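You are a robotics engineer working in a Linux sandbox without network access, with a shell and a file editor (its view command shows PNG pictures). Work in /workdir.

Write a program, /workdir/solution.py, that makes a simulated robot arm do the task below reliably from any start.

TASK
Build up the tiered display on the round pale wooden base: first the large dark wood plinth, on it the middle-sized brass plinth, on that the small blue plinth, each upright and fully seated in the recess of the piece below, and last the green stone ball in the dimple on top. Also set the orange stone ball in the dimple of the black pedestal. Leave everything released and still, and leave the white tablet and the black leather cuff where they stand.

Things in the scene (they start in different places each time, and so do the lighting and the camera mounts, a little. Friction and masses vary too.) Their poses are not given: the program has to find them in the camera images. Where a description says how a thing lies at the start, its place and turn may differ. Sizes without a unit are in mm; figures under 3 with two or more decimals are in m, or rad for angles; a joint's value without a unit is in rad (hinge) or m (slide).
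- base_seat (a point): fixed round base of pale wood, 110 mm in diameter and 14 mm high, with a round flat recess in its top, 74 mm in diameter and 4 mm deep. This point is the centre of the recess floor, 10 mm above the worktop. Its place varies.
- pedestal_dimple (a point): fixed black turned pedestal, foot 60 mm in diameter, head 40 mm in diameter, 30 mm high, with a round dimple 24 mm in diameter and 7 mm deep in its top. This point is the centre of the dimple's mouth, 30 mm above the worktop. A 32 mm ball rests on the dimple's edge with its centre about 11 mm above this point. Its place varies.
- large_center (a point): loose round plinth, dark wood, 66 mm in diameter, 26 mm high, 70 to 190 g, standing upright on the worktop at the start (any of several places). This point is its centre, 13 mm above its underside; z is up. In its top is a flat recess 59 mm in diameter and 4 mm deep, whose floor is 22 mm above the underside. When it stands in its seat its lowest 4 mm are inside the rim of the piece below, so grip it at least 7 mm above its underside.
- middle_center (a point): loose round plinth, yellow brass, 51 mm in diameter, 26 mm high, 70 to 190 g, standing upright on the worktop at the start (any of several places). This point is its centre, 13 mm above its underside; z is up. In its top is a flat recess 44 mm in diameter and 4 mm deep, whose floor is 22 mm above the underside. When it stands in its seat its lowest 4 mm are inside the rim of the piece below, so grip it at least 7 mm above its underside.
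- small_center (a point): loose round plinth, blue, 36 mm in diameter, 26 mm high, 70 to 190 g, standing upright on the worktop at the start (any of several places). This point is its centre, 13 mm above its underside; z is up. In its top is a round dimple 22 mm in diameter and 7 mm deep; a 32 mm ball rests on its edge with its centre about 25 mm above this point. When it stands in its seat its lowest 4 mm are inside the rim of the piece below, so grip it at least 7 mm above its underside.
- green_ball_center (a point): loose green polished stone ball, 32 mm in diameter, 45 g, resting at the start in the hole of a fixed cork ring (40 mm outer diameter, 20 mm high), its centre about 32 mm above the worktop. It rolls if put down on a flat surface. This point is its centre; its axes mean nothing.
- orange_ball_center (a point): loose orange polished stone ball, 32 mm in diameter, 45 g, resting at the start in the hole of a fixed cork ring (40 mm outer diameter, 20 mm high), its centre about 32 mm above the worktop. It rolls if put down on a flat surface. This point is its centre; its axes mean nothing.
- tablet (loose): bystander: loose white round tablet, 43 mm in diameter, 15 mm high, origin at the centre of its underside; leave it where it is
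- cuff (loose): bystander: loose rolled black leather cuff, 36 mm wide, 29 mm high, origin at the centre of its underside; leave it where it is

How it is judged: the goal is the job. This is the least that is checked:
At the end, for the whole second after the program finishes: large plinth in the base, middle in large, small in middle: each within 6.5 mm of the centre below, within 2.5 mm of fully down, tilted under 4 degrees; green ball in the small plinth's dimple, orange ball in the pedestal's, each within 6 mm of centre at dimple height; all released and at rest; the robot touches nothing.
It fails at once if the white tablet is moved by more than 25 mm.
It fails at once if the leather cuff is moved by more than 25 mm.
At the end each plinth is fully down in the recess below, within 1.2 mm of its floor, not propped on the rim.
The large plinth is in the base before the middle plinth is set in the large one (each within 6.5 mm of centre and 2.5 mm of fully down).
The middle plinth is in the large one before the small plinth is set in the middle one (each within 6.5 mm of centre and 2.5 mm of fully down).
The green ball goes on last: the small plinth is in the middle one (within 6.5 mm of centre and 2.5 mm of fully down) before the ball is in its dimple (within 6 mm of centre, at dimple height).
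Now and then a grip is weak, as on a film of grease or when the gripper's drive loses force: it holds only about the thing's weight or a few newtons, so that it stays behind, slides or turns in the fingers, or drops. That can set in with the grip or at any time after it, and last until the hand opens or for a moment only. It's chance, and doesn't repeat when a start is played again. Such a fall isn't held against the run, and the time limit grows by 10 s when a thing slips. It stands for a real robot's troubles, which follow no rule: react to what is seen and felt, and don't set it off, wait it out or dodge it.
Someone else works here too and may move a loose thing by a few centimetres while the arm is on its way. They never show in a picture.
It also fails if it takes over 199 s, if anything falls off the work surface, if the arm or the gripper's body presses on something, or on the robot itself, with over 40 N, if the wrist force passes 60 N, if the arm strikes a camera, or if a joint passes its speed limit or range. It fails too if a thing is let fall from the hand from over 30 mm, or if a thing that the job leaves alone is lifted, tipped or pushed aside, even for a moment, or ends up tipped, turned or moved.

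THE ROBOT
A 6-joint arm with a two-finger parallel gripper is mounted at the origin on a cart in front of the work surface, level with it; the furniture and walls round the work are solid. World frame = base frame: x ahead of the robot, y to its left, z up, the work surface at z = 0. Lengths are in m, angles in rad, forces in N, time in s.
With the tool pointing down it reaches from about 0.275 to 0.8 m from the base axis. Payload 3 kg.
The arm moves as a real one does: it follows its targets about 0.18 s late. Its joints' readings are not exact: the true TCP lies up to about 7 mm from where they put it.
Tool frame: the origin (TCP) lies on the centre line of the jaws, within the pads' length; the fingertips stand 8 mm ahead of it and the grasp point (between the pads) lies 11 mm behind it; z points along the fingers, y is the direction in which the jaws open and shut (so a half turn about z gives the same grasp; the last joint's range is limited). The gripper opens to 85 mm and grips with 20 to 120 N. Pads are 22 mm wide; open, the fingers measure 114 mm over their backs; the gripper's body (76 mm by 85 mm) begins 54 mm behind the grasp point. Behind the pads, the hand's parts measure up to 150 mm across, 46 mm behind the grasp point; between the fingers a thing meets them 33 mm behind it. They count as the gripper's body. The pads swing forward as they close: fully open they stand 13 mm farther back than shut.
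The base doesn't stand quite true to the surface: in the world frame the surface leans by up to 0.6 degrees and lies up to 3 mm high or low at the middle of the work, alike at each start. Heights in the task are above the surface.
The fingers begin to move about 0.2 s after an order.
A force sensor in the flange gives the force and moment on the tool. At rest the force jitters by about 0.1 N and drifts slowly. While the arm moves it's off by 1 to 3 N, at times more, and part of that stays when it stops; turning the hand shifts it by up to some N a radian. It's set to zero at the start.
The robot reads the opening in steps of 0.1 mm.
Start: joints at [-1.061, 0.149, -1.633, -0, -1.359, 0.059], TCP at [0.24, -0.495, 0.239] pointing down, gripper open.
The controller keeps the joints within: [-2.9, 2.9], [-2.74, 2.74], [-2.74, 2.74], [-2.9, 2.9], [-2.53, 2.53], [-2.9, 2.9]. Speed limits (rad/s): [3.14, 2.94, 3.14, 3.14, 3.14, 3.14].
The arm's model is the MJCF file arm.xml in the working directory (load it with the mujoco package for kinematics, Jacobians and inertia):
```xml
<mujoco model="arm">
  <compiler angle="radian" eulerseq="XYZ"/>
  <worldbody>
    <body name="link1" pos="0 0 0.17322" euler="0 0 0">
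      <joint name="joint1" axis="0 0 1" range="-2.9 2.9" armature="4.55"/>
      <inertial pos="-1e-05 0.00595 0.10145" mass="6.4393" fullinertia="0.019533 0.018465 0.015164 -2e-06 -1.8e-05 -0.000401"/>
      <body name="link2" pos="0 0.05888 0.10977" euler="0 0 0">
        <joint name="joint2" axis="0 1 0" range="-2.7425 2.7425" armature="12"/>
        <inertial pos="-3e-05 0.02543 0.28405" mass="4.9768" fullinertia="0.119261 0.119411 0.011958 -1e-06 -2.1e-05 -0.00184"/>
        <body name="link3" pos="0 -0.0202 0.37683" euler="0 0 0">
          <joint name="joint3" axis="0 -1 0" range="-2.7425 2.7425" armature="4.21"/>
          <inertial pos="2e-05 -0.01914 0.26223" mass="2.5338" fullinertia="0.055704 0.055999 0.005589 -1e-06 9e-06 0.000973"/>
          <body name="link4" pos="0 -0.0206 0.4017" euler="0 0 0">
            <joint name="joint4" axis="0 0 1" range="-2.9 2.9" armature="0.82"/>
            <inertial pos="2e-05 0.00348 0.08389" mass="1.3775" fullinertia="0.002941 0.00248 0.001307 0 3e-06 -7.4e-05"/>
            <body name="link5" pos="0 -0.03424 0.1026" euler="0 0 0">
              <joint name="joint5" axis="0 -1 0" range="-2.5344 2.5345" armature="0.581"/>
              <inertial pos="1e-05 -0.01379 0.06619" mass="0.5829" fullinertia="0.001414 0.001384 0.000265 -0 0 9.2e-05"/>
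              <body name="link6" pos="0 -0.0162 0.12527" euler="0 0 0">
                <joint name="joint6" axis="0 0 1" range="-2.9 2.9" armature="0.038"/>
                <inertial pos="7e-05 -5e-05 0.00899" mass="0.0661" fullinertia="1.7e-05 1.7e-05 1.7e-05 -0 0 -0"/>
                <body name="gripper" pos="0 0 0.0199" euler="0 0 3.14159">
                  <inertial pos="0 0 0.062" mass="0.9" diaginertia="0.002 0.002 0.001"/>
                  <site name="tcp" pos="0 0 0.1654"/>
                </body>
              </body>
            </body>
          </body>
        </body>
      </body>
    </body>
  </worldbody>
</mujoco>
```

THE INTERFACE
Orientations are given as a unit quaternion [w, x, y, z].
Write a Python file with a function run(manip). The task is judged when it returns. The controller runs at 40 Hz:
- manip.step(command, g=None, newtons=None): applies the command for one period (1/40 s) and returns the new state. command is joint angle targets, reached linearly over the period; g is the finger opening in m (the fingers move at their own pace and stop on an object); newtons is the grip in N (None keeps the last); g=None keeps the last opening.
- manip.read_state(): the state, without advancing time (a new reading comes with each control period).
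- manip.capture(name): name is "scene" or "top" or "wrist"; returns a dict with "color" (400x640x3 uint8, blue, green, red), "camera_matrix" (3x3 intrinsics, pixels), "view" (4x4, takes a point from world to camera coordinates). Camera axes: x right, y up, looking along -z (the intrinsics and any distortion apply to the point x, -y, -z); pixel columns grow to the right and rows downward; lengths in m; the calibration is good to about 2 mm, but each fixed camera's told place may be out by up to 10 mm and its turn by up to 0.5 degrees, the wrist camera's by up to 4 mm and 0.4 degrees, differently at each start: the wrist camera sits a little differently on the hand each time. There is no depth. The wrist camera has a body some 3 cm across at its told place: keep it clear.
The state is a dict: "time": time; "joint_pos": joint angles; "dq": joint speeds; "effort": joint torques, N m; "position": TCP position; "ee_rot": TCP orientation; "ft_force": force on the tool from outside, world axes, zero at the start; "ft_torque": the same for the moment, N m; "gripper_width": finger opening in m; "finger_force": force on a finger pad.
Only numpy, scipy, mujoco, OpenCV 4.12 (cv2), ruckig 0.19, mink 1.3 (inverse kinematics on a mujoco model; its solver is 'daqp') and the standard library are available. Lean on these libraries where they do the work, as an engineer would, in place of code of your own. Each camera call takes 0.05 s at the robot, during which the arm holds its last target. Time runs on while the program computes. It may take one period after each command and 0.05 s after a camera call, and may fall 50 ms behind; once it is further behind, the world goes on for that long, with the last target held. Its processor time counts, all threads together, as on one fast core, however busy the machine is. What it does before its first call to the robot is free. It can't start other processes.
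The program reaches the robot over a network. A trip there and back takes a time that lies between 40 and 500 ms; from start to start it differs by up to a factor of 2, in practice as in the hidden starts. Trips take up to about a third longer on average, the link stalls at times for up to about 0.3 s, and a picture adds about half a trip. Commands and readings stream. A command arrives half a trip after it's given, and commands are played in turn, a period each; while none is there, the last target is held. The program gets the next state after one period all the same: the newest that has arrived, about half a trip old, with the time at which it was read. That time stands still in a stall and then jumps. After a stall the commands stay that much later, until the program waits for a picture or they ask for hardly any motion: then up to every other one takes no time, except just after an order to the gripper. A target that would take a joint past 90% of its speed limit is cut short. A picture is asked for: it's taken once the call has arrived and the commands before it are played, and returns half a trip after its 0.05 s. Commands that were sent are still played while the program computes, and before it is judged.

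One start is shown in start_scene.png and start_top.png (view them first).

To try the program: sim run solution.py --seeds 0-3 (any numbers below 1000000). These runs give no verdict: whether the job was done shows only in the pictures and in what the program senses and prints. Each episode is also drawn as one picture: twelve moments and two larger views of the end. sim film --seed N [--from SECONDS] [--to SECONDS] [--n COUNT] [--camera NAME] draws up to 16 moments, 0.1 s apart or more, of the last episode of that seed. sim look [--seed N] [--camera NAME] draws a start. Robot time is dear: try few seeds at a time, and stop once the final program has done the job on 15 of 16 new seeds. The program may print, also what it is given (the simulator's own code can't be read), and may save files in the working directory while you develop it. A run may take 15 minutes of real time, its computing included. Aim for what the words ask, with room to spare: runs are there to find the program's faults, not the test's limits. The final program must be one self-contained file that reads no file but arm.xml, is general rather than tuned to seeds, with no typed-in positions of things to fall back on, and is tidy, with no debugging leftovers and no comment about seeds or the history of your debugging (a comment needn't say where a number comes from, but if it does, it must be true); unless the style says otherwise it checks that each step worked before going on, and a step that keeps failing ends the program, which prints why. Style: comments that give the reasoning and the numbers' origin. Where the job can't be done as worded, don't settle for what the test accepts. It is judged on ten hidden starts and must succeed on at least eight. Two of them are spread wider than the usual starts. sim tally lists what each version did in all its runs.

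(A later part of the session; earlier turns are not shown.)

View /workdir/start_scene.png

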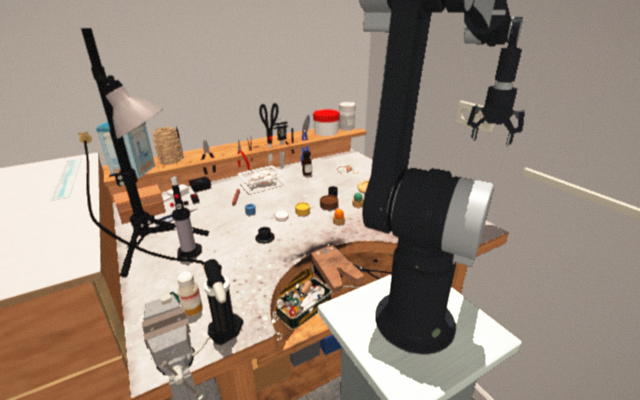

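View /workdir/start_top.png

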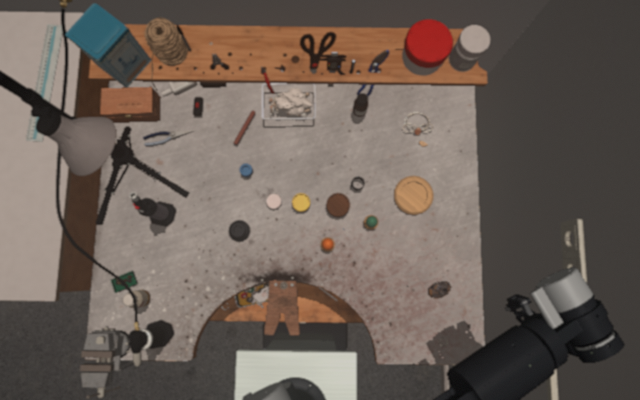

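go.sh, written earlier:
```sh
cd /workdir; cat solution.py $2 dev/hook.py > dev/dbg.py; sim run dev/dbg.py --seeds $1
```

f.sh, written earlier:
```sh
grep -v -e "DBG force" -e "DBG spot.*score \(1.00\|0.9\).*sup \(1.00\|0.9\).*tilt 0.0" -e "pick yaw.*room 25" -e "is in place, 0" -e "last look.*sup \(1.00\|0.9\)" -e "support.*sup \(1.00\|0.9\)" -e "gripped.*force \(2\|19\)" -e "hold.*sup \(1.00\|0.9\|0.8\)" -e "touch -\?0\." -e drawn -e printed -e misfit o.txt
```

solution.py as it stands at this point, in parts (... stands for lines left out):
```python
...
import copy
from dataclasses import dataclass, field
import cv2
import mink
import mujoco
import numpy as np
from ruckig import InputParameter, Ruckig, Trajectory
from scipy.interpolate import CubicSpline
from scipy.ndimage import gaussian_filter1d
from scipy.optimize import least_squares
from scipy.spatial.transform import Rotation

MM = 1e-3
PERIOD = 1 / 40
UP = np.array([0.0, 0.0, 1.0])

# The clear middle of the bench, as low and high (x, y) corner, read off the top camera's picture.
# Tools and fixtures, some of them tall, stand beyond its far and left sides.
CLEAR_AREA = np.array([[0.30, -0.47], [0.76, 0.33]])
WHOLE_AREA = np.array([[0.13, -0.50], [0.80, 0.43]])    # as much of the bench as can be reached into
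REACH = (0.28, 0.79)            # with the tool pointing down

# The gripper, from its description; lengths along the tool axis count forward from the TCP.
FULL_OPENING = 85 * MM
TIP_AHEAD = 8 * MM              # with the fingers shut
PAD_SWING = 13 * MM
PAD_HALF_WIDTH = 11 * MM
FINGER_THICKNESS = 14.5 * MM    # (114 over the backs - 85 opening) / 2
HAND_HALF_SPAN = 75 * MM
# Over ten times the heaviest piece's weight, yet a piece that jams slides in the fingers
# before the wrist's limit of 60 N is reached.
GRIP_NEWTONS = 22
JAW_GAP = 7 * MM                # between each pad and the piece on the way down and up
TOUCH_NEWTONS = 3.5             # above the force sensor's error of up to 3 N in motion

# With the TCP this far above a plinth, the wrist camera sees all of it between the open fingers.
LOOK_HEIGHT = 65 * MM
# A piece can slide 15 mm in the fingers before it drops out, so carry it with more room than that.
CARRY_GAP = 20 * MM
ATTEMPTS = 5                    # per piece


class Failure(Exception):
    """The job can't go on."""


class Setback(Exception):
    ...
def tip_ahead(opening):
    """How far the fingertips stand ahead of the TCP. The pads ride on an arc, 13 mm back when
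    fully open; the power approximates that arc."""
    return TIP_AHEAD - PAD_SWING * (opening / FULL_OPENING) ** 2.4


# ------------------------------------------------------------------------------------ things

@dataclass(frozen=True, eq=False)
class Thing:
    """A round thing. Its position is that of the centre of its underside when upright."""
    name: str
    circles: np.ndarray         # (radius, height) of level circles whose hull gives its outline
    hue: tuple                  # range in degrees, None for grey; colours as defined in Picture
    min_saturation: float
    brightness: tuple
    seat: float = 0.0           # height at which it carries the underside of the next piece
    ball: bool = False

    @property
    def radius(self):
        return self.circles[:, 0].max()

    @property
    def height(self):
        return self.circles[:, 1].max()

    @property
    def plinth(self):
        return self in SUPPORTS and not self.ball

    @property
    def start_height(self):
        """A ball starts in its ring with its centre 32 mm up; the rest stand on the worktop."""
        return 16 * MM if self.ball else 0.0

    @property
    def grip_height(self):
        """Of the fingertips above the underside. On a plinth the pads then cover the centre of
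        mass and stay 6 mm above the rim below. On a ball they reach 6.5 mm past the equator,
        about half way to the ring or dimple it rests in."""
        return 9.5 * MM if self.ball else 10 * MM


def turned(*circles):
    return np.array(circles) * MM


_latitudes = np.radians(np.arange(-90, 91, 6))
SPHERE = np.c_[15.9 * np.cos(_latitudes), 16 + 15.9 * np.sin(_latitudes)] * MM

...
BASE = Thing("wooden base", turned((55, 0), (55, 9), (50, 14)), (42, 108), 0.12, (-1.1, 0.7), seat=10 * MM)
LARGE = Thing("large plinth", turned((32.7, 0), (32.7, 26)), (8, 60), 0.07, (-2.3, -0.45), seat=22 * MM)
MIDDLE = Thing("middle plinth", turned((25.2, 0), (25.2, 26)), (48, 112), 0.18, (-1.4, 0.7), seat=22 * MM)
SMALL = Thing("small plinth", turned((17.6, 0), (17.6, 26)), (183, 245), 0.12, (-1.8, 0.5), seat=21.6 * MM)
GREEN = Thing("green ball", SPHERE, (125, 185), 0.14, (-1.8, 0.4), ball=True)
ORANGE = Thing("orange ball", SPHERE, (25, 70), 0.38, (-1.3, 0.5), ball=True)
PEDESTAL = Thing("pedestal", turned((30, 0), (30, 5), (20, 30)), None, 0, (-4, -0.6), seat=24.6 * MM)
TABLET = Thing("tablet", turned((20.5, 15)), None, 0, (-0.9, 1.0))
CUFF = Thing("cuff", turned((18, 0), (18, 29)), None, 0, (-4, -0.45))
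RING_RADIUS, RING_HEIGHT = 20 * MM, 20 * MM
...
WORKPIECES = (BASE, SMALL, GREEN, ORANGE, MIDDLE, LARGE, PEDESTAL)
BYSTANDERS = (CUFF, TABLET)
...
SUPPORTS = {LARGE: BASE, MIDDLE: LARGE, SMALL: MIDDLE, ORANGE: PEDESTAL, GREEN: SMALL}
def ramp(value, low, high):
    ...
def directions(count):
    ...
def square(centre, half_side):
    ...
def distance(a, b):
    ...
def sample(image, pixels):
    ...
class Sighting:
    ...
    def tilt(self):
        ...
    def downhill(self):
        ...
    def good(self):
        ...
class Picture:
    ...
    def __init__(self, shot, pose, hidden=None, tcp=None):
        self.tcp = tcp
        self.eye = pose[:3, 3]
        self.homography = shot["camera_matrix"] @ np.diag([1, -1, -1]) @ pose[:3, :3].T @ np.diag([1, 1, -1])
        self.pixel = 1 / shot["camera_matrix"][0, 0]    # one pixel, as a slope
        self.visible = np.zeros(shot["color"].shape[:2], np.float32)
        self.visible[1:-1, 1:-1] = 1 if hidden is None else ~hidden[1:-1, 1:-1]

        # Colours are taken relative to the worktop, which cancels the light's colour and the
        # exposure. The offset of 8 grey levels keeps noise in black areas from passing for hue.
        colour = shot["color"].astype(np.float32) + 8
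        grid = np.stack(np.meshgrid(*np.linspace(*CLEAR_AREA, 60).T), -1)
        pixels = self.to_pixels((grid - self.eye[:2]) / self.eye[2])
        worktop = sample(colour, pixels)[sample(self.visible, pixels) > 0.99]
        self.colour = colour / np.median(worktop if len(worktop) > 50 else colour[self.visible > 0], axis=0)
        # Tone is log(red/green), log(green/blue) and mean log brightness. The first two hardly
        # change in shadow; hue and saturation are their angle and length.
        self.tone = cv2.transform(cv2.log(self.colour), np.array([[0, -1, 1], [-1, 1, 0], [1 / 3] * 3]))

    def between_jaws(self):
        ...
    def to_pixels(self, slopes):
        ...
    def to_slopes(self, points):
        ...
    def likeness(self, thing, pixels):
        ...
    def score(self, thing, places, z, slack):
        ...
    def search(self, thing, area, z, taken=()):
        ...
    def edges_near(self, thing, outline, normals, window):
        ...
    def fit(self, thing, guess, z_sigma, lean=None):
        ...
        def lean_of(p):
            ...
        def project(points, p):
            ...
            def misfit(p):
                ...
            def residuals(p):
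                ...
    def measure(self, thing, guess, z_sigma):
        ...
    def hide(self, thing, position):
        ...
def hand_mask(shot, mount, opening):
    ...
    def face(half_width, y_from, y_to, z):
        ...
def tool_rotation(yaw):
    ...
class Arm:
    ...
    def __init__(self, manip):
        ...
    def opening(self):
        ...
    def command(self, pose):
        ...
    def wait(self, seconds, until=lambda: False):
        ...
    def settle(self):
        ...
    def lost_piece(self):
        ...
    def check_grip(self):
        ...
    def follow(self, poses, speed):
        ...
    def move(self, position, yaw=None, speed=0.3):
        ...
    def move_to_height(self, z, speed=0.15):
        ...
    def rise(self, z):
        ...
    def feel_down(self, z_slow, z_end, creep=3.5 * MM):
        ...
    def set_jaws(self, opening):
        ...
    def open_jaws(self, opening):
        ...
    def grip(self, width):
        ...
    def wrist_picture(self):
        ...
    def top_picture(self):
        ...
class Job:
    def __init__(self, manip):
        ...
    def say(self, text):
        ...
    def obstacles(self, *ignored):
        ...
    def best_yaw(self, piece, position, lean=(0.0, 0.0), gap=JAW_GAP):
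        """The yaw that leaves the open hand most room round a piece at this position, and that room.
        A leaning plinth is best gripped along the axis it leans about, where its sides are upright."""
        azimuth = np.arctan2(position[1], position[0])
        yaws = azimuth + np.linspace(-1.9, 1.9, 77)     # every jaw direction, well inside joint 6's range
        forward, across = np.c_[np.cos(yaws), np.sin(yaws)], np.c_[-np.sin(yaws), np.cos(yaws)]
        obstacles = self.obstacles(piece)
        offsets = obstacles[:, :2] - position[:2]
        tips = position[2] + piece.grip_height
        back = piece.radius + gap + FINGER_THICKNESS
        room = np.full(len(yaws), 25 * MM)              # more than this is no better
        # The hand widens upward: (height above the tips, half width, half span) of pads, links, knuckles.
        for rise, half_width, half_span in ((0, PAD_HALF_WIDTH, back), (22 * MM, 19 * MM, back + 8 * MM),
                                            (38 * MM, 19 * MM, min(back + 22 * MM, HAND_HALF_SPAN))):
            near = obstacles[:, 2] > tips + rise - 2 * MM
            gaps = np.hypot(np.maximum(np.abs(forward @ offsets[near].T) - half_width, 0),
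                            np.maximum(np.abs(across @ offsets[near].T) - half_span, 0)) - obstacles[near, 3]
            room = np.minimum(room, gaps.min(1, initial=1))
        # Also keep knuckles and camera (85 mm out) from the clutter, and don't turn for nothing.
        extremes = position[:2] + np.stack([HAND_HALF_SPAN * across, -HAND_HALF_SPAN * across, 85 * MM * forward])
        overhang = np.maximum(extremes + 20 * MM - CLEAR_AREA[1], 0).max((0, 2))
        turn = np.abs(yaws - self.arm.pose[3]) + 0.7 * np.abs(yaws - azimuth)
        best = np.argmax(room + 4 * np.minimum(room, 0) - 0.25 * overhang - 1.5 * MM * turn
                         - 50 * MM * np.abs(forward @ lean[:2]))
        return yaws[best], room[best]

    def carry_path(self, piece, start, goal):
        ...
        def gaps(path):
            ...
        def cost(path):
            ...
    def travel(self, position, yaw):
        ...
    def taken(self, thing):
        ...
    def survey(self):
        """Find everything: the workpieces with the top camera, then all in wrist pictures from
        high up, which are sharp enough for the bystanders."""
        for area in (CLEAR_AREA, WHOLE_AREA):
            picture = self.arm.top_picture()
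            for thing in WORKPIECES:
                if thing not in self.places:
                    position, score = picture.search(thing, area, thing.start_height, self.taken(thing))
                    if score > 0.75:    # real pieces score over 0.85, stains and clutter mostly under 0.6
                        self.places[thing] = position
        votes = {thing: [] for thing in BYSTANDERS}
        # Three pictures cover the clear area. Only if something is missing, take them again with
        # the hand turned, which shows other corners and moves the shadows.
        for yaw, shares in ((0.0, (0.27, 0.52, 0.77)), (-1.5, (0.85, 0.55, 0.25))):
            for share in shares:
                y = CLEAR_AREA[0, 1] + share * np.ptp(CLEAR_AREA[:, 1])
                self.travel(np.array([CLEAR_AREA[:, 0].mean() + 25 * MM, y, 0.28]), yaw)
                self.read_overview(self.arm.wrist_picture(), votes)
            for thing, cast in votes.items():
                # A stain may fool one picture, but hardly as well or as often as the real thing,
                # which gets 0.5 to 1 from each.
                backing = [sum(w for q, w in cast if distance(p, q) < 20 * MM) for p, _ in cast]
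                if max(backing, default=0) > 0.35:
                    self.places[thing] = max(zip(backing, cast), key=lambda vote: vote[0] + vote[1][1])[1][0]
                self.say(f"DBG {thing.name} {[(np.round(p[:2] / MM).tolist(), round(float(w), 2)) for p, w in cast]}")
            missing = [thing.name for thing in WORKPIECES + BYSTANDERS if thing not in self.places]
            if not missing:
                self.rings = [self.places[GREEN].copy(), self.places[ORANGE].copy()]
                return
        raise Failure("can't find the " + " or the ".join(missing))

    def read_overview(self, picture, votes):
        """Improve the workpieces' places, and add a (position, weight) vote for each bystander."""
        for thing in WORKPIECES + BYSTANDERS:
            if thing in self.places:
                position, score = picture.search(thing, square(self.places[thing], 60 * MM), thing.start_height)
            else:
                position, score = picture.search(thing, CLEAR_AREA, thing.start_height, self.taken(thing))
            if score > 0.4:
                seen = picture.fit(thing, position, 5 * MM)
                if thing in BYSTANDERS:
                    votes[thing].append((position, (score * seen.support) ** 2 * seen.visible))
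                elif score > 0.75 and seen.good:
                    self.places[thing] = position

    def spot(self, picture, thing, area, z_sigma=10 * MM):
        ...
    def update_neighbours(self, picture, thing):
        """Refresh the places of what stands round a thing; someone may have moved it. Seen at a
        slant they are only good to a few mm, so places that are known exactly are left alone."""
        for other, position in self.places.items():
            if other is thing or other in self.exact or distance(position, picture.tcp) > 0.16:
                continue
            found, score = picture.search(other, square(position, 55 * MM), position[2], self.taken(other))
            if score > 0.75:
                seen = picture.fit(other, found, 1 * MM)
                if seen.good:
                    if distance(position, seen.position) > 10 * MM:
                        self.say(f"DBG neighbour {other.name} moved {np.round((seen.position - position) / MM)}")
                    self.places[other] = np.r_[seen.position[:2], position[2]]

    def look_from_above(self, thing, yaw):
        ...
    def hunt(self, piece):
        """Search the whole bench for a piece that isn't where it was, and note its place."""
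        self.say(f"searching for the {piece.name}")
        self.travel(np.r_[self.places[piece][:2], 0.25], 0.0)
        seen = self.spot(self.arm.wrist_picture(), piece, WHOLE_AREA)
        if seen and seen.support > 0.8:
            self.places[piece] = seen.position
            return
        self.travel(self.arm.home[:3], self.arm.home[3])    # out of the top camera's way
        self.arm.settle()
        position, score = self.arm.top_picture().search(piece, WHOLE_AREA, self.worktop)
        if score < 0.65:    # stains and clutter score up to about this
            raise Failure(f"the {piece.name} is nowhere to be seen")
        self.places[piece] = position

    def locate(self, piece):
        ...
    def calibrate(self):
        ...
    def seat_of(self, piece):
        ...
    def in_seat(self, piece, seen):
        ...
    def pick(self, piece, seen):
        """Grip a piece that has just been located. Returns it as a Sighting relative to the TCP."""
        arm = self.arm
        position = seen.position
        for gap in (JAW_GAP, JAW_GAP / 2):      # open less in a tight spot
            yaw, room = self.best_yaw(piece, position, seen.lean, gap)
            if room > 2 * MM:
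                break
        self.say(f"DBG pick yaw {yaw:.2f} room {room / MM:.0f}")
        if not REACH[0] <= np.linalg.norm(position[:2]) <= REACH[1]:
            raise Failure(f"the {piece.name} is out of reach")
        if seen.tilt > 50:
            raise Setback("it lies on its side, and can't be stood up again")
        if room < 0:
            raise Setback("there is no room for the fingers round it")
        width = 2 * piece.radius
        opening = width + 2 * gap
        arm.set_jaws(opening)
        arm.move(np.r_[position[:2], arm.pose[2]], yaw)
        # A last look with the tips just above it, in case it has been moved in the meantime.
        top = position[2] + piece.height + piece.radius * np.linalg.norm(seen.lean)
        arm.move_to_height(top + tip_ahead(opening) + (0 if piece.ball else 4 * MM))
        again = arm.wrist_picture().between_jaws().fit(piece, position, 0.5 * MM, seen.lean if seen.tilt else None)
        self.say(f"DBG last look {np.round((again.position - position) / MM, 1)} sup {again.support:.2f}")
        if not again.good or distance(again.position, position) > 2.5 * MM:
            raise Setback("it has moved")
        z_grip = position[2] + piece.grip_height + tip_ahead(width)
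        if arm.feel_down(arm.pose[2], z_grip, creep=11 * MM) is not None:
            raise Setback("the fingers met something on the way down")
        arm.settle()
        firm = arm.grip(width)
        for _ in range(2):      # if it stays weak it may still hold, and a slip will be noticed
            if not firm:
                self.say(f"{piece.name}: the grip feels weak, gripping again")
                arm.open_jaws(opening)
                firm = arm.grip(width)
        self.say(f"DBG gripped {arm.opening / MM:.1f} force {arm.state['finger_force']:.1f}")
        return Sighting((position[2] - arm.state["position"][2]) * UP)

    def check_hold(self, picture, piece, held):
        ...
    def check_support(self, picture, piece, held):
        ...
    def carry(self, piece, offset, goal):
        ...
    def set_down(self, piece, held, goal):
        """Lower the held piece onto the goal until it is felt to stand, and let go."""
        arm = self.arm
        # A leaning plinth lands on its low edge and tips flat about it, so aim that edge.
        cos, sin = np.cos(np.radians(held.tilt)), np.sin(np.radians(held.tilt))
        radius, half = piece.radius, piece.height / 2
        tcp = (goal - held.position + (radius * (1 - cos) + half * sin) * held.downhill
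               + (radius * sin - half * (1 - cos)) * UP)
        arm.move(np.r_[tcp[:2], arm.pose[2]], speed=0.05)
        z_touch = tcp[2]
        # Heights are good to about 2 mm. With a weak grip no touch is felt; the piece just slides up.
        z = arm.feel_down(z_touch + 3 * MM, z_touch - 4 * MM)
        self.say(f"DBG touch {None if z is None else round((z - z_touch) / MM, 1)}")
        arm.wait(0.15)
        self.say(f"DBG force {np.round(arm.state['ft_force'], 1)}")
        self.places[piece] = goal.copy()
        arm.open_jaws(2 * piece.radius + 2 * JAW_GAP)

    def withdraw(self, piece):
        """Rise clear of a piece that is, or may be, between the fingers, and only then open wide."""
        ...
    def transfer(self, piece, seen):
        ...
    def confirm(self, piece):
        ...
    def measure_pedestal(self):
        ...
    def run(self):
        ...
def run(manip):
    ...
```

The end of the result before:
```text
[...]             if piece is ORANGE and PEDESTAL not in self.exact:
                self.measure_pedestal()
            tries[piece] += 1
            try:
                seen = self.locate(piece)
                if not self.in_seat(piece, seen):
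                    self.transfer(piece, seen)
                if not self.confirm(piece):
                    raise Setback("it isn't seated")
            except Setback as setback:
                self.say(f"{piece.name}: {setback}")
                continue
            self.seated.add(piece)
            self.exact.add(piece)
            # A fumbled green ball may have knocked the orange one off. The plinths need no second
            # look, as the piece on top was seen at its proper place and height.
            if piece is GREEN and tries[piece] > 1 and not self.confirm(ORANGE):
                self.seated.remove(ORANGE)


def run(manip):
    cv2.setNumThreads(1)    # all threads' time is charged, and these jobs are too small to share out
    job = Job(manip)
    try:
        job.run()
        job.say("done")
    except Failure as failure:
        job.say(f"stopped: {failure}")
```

```bash
cd /workdir; python - <<'E'
exec(open('dev/ed.py').read())
between("WHOLE_AREA =","REACH = (","")
between("        for area in (CLEAR_AREA, WHOLE_AREA):","        votes = {",'''        picture = self.arm.top_picture()
        for thing in WORKPIECES:
            position, score = picture.search(thing, CLEAR_AREA, thing.start_height, self.taken(thing))
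            if score > SURE_SCORE:
                self.places[thing] = position
''')
s=s.replace("WHOLE_AREA","CLEAR_AREA")
rep("        if score < 0.65:    # stains and clutter score up to about this\n","        if score < SURE_SCORE:\n")
rep("elif score > 0.75 and seen.good:","elif score > SURE_SCORE and seen.good:")
rep("            if score > 0.75:\n","            if score > SURE_SCORE:\n")
rep("ATTEMPTS = 5 ","SURE_SCORE = 0.75               # in top pictures the pieces score over 0.8, stains and shadows less than this\nATTEMPTS = 5 ")
rep('"""Search the whole bench for','"""Search the whole clear area for')
rep('''# Over ten times the heaviest piece's weight, yet a piece that jams slides in the fingers
# before the wrist's limit of 60 N is reached.
''','''# Over ten times the heaviest piece's weight, and no more, so that a piece that jams can give.
''')
between("    @property\n    def grip_height","\ndef turned","")
s=s.replace("piece.grip_height","GRIP_HEIGHT")
rep("JAW_GAP = 7","""# Of the fingertips above a piece's underside. On a plinth the pads then cover the centre of mass
# and stay 6 mm above the rim below; on a ball they reach 6 mm past the equator, about half way
# to the ring or dimple it rests in.
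GRIP_HEIGHT = 10 * MM
JAW_GAP = 7""")
rep('''        offsets = obstacles[:, :2] - position[:2]
        tips''','''        obstacles = obstacles[distance(obstacles, position) > 20 * MM]      # nearer is what it rests in
        offsets = obstacles[:, :2] - position[:2]
        tips''')
between("        z_touch = tcp[2]\n","        self.say(f\"DBG touch",'''        z_touch = tcp[2]
        for _ in range(3):
            # Heights are good to about 2 mm. With a weak grip no touch is felt; the piece just slides up.
            z = arm.feel_down(z_touch + 3 * MM, z_touch - 4 * MM)
            if z is None or z < z_touch + 18 * MM:      # any higher and it would be let fall
                break
            arm.rise(z + 5 * MM)
            arm.settle()
        else:
            raise Failure(f"something is in the way of the {piece.name}")
''')
save()
E
cat > dev/t6.py <<'E'
import sys,glob;sys.path.insert(0,'.')
from solution import *
import pickle
# how much does an empty cork ring look like the orange ball?
for f in ['76d2ea','49eccf','aa3e23','f06b2f','3e47b2','31ca98']:
    r=pickle.load(open(f'data/rec_{f}.pkl','rb'));out=[]
    s=r['pics'][0][2];T=np.eye(4);T[:3,:3]=Rotation.from_quat(s['ee_rot'],scalar_first=True).as_matrix();T[:3,3]=s['position']
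    M=np.linalg.inv(r['pics'][0][1]['view']@T);top=r['pics'][1][1];ring=Picture(top,np.linalg.inv(top['view'])).search(ORANGE,CLEAR_AREA,.016)[0]
    for n,c,s in r['pics'][-7:]:
        P=Picture(c,np.linalg.inv(c['view']),hand_mask(c,M,s['gripper_width']))
        p,sc=max((P.search(ORANGE,square(ring,.03),z) for z in np.arange(6)*.014),key=lambda a:a[1])
        if sc>.1: out.append((round(sc,2),round(float(P.fit(ORANGE,p,.01).support),2),round(float(distance(ring,s['position'])),2)))
    print(f,out)
E
python dev/t6.py; sed -i 's/-e "gripped.*force \\(2\\|19\\)"/-e "gripped.*force \\(2[0-9]\\|19\\)"/' dev/f.sh
sed "s/DROPS/dict(middle=62, orange=22, green=45)/" dev/drop.py > dev/d1.py; sh dev/go.sh 110,111 dev/d1.py > o.txt; sh dev/f.sh
```

```text
76d2ea [(1.0, 0.97, 0.02), (0.13, 0.56, 0.22), (0.11, 0.67, 0.22)]
49eccf [(1.0, 0.97, 0.02), (0.11, 0.85, 0.12)]
aa3e23 [(1.0, 0.9, 0.01)]
f06b2f [(1.0, 0.98, 0.02), (0.44, 0.96, 0.08), (0.42, 0.63, 0.08)]
3e47b2 [(1.0, 1.0, 0.01)]
31ca98 [(0.23, 0.55, 0.19), (0.12, 0.36, 0.19), (0.22, 0.63, 0.19), (0.13, 0.77, 0.19), (0.33, 0.96, 0.14)]
seed 110: ran (194.74 s, 0.75 s of it while the program computed)
  peaks (forces smoothed over 0.04 s; joint_speed as a share of its limit): {'wrist_N': 22.87, 'joint_speed': 0.56}
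       6.7 s  DBG cuff [([514.0, -104.0], 0.75), ([515.0, -104.0], 0.89), ([517.0, -105.0], 0.68)]
       6.7 s  DBG tablet [([523.0, 86.0], 0.83), ([524.0, 87.0], 0.9), ([525.0, 87.0], 1.0)]
      19.9 s  wrist camera corrected by [2.9 0.5 0.7] mm
      45.4 s  middle plinth: the grip feels weak, gripping again
      48.9 s  INJECT drop at [ 0.515 -0.23   0.068 -0.167]
      49.7 s  DBG hold [-0.4  0.   0. ] sup 0.32
      49.7 s  DBG slid [ 2.3  0.7 -8.3] sup 0.49 tilt 23.7
      49.7 s  DBG support [ 1.7 -0.2 -0. ] sup 0.63 vis 0.50
      52.2 s  middle plinth: it slipped out of the fingers
      53.6 s  DBG middle plinth moved [ 86.  83. -36.]
      63.4 s  middle plinth: it slipped out of the fingers
      72.5 s  DBG support [ 1.8 -0.5 -0. ] sup 0.57 vis 0.48
      95.6 s  DBG touch 3.3
     113.3 s  INJECT drop at [ 0.44   0.033  0.063 -0.302]
     114.0 s  DBG hold [-0.5  0.2 -0. ] sup 0.38
     114.0 s  DBG slid [ 1.1 -0.2 -4.8] sup 0.39 tilt 0.0
     116.4 s  orange ball: it slipped out of the fingers
     129.6 s  INJECT drop at [ 0.51  -0.276  0.114 -0.315]
     132.3 s  green ball: it slipped out of the fingers
     134.0 s  DBG green ball moved [ 94.  99. -80.]
     144.3 s  DBG support [0. 0. 0.] sup 0.00 vis 0.00
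     146.3 s  DBG touch 7.7
     150.0 s  green ball: it isn't seated
     158.2 s  DBG support [0. 0. 0.] sup 0.00 vis 0.00
     160.2 s  DBG touch 8.0
     163.8 s  DBG spot green ball score 0.00
     163.8 s  green ball: it isn't seated
     164.1 s  DBG spot green ball score 0.00
     164.1 s  searching for the green ball
     176.4 s  DBG support [0. 0. 0.] sup 0.00 vis 0.00
     178.4 s  DBG touch 7.7
     182.1 s  DBG spot green ball score 0.00
     182.1 s  green ball: it isn't seated
     182.3 s  DBG spot green ball score 0.00
     182.3 s  searching for the green ball
     184.0 s  DBG spot green ball score 0.02
     190.0 s  DBG green ball moved [17. -3.  1.]
     191.4 s  DBG spot green ball score 0.86 [ 779.7 -159.5   -1.7] sup 0.88 vis 1.00 tilt 0.0
     193.2 s  stopped: the green ball is out of reach
    REC b5be44
seed 111: ran (200.61 s, 1.52 s of it while the program computed)
  peaks (forces smoothed over 0.04 s; joint_speed as a share of its limit): {'wrist_N': 23.44, 'joint_speed': 0.56}
       6.6 s  DBG cuff [([511.0, -99.0], 0.77), ([514.0, -98.0], 0.8), ([516.0, -98.0], 0.78)]
       6.6 s  DBG tablet [([558.0, 20.0], 0.86), ([559.0, 22.0], 1.0), ([562.0, 23.0], 1.0)]
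      18.7 s  wrist camera corrected by [ 1.8 -0.1 -0.8] mm
      50.8 s  INJECT drop at [0.532 0.158 0.078 0.38 ]
      51.7 s  DBG hold [ 0.2 -0.2 -0.1] sup 0.30
      51.7 s  DBG slid [2.4 1.2 4.4] sup 0.50 tilt 31.2
      54.7 s  middle plinth: it slipped out of the fingers
      56.1 s  DBG middle plinth moved [ 85. -52. -36.]
      57.6 s  DBG pick yaw 0.27 room 19
      79.4 s  small plinth: the grip feels weak, gripping again
      87.2 s  DBG touch 4.5
     107.8 s  INJECT drop at [ 0.584 -0.341  0.064  0.205]
     108.5 s  DBG hold [-1.3 -1.5  0. ] sup 0.26
     108.5 s  DBG slid [ 2.2 -1.8 -8.6] sup 0.46 tilt 0.0
     110.9 s  orange ball: it slipped out of the fingers
     127.2 s  INJECT drop at [0.523 0.18  0.113 0.837]
     129.9 s  green ball: it slipped out of the fingers
     131.6 s  DBG spot green ball score 0.00
     131.6 s  searching for the green ball
     133.4 s  DBG spot green ball score 0.00
     151.1 s  DBG support [0. 0. 0.] sup 0.00 vis 0.00
     153.1 s  DBG touch 8.0
     156.7 s  green ball: it isn't seated
     164.7 s  DBG support [ 0.9  1.3 -0. ] sup 0.31 vis 0.45
     166.7 s  DBG touch 9.0
     170.3 s  green ball: it isn't seated
     178.3 s  DBG support [0.5 1.4 0. ] sup 0.21 vis 0.44
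     180.2 s  DBG touch 9.1
     183.8 s  green ball: it isn't seated
     189.7 s  green ball: the grip feels weak, gripping again
     193.1 s  DBG support [ 1.1  1.5 -0. ] sup 0.31 vis 0.45
     194.9 s  DBG touch 9.4
     198.5 s  green ball: it isn't seated
     198.5 s  stopped: the green ball isn't in place after 5 tries
    REC e36f97
2 run
```

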